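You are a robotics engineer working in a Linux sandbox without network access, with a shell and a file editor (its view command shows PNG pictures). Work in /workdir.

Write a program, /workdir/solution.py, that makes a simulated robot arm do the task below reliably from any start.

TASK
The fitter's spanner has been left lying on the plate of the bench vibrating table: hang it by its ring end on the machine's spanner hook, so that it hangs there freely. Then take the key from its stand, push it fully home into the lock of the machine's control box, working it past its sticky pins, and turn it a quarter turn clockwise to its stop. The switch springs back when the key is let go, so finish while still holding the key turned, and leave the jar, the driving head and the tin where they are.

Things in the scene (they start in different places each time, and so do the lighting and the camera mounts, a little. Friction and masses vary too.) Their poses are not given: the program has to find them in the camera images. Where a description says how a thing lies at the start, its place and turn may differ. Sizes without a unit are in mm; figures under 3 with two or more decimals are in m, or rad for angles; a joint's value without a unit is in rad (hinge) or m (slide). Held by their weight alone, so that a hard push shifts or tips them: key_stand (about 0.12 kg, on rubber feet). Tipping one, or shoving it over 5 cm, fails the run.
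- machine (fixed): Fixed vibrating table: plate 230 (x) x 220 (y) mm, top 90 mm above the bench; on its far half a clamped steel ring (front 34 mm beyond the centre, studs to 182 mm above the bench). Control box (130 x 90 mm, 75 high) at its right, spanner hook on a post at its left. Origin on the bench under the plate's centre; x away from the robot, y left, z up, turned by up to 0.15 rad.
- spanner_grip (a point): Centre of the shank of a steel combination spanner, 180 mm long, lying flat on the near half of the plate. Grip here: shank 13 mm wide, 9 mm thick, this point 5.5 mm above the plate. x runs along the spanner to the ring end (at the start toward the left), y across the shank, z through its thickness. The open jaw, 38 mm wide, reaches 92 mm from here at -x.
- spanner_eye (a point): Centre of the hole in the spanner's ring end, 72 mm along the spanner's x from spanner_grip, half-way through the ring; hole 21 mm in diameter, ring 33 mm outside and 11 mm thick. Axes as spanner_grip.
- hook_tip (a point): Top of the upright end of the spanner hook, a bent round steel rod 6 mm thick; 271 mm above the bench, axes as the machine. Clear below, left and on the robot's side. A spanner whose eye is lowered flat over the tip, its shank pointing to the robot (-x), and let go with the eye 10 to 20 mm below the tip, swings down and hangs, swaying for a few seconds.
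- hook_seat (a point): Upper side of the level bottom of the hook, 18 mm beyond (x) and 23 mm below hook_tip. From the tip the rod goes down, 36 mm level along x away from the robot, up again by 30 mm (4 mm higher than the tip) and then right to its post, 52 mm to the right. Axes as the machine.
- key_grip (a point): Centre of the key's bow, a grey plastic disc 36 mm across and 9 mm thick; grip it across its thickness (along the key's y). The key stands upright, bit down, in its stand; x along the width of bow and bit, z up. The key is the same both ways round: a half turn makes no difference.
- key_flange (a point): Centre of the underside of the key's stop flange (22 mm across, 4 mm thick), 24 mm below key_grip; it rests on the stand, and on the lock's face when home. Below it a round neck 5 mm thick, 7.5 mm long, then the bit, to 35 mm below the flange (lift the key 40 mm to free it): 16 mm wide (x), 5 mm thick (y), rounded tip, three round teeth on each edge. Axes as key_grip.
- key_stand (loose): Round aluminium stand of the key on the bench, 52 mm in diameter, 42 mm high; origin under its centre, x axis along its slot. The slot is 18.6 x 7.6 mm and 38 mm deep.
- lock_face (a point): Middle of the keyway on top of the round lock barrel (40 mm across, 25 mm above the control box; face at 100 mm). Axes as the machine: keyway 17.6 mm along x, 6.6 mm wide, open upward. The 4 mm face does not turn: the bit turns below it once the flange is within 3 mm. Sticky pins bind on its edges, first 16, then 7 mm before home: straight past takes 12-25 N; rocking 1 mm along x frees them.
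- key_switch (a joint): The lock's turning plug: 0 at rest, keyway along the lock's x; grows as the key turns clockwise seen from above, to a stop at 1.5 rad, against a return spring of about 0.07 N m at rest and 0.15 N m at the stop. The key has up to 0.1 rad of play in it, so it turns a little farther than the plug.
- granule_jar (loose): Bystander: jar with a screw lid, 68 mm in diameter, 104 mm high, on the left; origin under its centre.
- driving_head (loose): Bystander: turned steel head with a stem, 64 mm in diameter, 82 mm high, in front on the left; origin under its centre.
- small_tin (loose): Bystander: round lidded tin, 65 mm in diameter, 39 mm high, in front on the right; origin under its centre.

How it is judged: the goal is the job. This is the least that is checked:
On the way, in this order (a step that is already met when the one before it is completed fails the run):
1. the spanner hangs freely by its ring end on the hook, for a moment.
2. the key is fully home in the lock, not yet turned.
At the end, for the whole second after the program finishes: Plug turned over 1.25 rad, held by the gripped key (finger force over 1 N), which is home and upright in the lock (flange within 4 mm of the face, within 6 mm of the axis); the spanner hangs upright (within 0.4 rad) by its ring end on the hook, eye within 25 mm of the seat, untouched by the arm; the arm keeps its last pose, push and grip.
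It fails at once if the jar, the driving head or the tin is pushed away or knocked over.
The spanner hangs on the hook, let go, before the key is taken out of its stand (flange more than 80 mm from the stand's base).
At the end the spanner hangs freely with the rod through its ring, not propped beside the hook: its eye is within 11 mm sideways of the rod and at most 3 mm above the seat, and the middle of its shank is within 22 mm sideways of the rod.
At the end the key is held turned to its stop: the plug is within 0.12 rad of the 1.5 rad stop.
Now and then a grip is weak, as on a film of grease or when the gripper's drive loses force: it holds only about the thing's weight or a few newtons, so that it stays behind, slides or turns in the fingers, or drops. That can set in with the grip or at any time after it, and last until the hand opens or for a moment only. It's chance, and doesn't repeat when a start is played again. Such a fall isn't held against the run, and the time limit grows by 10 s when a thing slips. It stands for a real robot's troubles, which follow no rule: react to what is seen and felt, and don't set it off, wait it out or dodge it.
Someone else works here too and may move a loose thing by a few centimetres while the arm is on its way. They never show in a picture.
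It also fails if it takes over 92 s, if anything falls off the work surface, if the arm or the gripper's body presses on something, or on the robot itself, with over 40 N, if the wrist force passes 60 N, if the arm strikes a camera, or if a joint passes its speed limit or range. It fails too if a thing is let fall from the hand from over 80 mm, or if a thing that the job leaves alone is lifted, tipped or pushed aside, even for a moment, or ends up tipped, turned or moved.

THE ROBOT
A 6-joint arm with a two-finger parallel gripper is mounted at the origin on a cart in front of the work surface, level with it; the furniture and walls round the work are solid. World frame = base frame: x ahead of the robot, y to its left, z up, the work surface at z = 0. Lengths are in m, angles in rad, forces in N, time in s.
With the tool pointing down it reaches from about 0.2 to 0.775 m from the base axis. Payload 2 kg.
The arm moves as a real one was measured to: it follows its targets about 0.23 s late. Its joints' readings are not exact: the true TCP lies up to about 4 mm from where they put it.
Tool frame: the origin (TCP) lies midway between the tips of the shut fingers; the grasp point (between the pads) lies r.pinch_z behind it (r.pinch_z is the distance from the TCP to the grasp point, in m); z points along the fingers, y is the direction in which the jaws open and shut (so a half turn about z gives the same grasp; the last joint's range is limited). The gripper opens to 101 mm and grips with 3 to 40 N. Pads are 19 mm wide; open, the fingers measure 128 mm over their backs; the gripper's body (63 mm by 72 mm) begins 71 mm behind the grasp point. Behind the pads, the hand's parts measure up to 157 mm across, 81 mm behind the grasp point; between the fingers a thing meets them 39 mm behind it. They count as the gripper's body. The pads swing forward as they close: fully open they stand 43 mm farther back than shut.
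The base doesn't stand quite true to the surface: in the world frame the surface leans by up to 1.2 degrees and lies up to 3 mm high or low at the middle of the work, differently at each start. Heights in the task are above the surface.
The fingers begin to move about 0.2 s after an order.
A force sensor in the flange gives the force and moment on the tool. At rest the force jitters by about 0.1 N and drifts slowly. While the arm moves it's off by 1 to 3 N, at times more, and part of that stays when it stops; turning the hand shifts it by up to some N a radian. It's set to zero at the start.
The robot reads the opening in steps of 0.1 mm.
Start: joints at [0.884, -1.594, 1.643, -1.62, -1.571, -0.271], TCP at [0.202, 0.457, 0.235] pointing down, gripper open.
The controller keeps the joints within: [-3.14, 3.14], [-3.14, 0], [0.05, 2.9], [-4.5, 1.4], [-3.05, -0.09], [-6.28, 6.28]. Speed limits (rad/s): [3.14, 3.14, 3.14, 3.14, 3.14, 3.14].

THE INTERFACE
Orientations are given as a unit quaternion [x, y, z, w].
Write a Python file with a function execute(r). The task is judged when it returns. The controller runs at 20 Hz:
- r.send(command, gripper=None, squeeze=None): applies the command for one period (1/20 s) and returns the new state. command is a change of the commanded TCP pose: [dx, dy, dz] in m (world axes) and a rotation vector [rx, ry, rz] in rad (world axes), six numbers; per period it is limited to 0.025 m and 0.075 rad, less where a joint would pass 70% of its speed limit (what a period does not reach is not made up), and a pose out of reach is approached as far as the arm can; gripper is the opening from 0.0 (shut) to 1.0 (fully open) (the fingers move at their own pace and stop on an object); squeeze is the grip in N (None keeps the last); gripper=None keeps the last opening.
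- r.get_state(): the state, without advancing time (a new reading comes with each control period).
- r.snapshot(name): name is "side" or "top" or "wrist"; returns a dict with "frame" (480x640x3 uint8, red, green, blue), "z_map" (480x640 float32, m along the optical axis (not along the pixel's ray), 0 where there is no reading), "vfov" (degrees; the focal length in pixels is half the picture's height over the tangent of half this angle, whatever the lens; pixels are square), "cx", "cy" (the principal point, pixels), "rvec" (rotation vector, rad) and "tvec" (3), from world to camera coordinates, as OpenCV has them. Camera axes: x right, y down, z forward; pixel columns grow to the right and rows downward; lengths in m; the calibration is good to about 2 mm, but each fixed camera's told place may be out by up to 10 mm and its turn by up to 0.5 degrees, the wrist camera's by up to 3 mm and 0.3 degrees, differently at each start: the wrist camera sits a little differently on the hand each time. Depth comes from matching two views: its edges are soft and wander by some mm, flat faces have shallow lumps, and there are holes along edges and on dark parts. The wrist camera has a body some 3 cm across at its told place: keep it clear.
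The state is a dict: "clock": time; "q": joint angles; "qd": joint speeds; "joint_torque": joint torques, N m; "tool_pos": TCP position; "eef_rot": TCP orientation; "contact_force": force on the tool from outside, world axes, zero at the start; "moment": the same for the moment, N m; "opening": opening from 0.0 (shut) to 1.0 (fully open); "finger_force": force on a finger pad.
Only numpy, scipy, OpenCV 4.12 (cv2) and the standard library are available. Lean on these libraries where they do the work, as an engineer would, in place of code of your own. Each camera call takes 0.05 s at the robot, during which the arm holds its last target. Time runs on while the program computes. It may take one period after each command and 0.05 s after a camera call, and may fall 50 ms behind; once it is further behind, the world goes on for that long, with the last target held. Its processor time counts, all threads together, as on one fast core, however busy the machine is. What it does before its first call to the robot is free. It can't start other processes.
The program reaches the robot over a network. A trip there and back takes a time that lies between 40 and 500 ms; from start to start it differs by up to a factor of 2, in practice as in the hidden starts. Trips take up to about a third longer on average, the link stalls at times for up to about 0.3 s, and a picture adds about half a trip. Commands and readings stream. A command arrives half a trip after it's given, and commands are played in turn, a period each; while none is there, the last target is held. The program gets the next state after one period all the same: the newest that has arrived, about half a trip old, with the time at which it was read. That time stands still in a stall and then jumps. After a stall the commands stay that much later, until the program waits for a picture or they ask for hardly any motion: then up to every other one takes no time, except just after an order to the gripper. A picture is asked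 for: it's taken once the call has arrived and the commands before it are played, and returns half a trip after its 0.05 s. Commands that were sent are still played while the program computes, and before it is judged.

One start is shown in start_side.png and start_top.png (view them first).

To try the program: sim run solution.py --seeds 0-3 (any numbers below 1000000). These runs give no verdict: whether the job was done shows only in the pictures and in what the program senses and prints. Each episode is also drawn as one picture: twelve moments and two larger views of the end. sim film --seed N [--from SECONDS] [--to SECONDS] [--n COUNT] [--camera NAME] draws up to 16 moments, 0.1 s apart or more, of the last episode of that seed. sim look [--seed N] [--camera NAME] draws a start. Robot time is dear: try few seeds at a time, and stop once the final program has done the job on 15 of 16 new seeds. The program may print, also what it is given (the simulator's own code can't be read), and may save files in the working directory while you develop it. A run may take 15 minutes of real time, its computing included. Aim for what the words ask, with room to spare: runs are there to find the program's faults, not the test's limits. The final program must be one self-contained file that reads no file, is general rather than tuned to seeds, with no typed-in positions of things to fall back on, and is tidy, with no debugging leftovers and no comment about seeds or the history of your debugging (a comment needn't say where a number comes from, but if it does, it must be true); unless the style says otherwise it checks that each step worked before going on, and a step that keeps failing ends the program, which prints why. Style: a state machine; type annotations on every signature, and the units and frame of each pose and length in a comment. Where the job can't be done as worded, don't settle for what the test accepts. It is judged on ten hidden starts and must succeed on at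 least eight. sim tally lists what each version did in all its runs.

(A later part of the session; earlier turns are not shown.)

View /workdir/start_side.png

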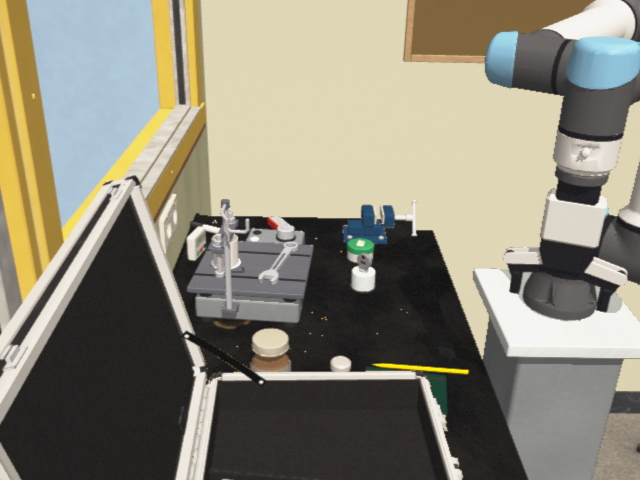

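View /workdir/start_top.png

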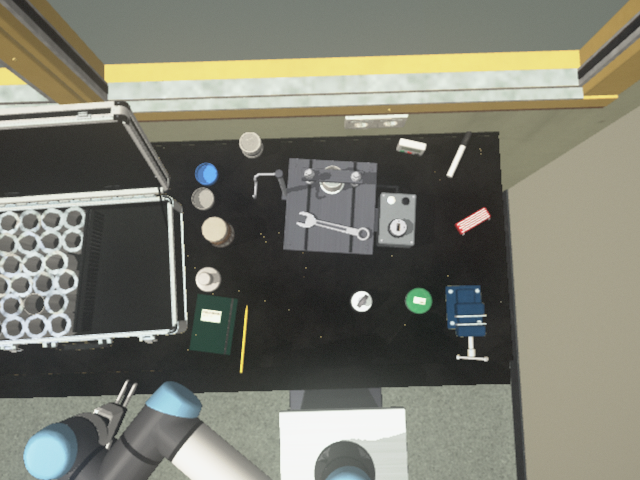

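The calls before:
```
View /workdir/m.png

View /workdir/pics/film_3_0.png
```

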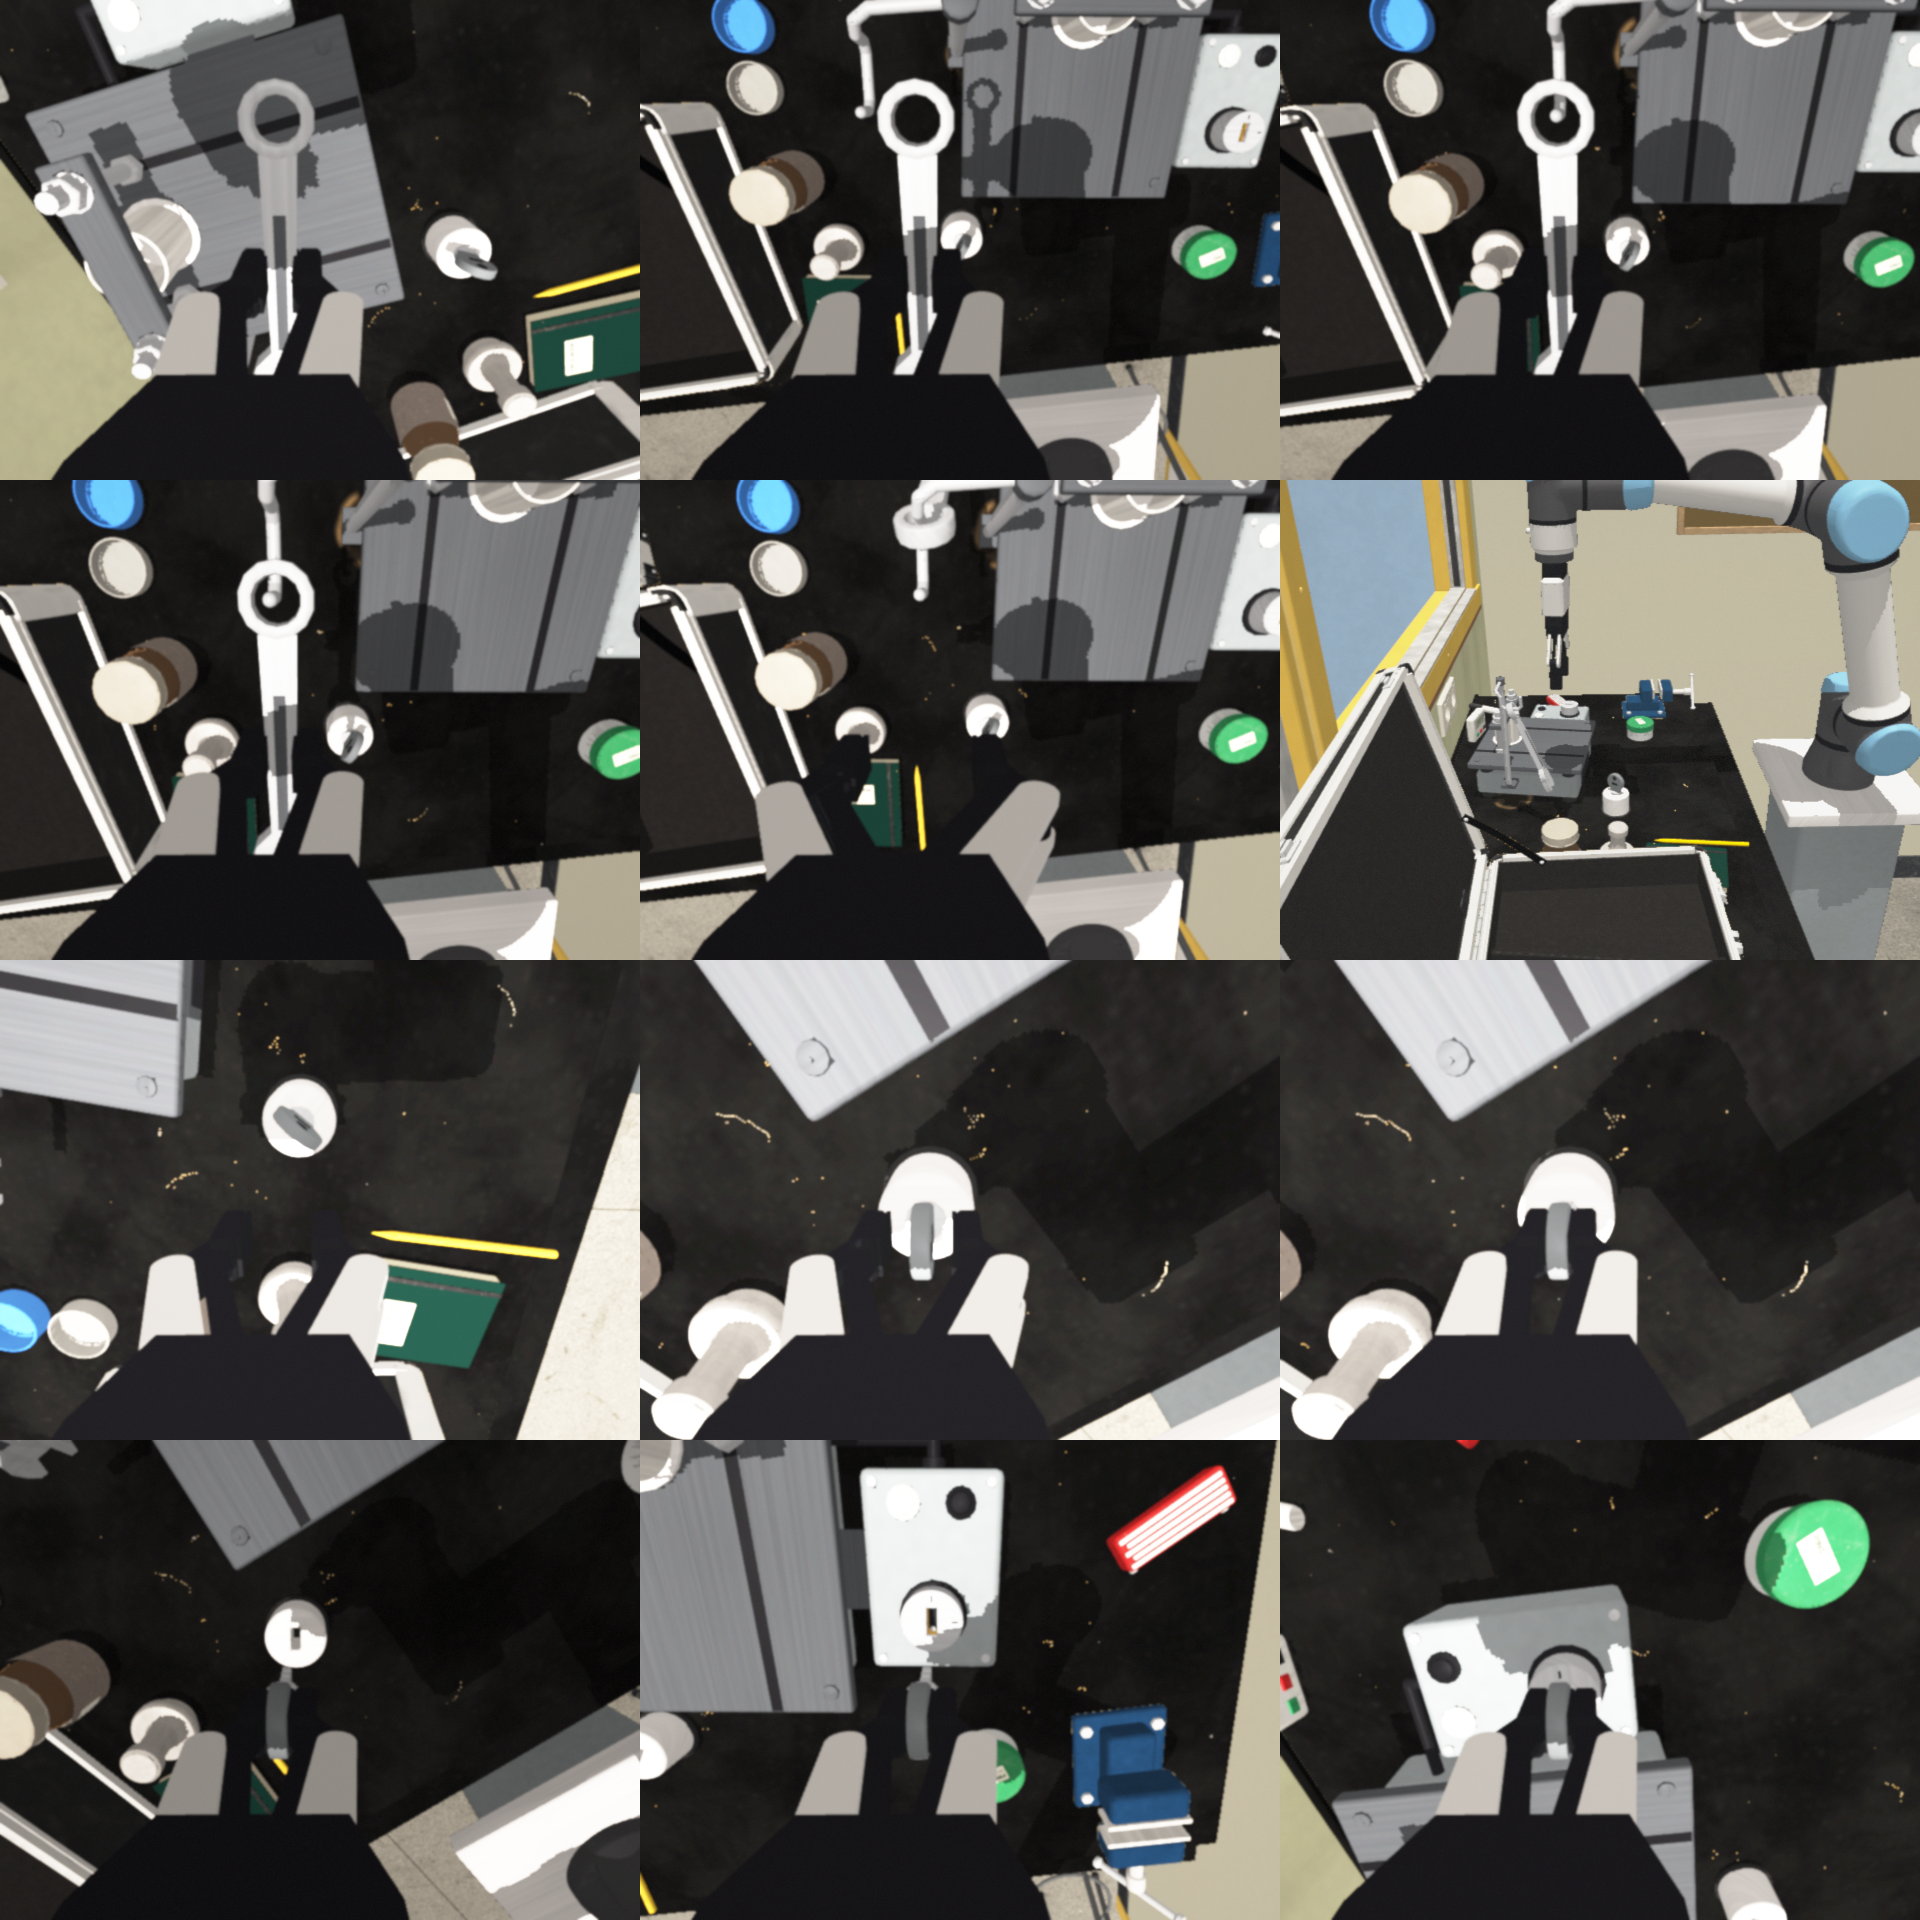

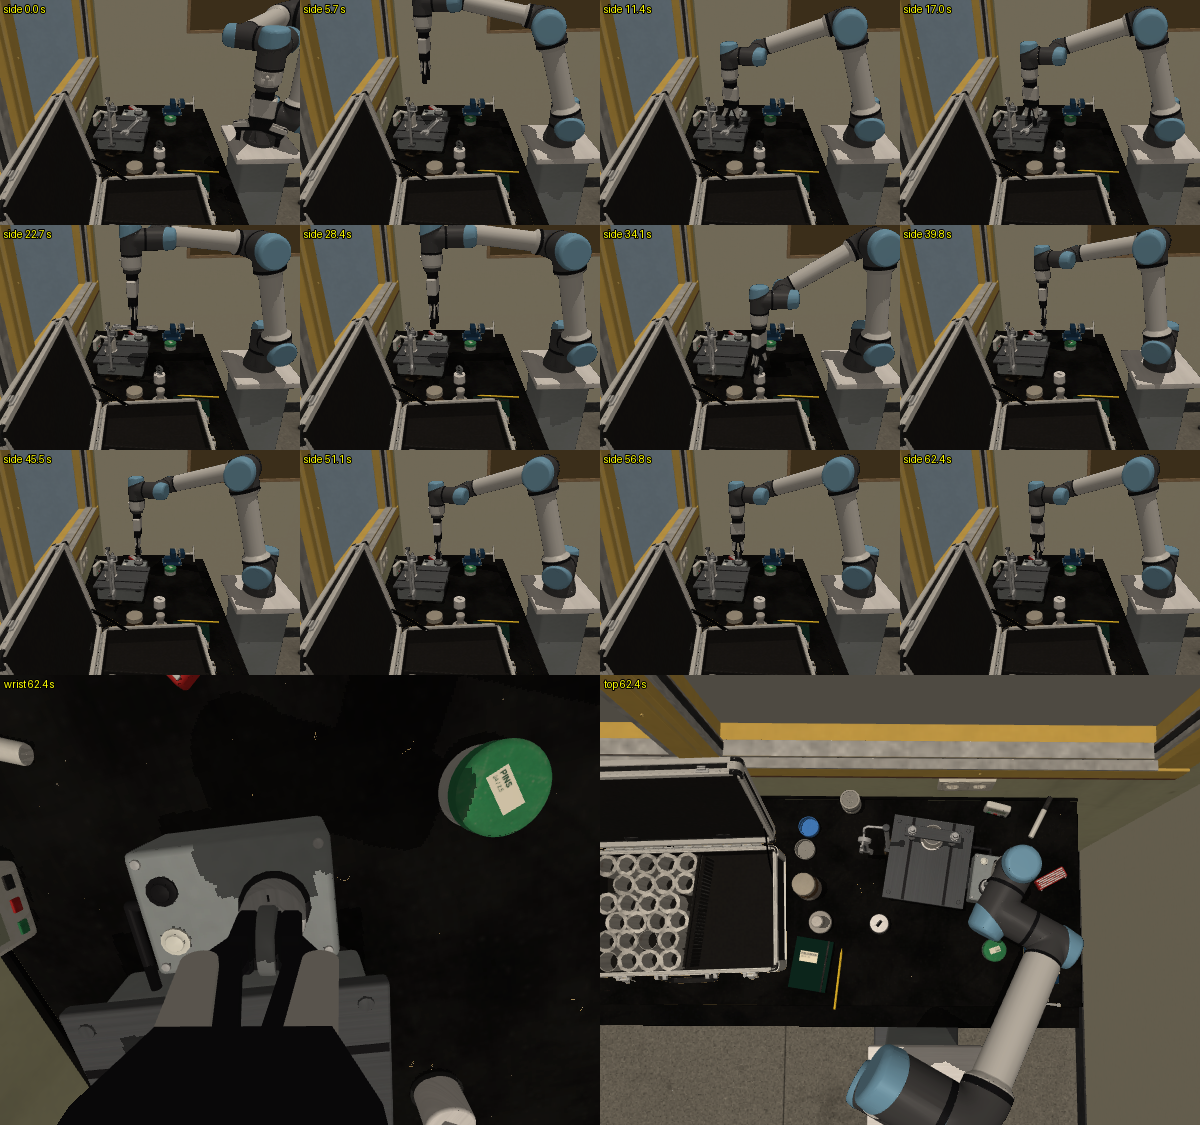

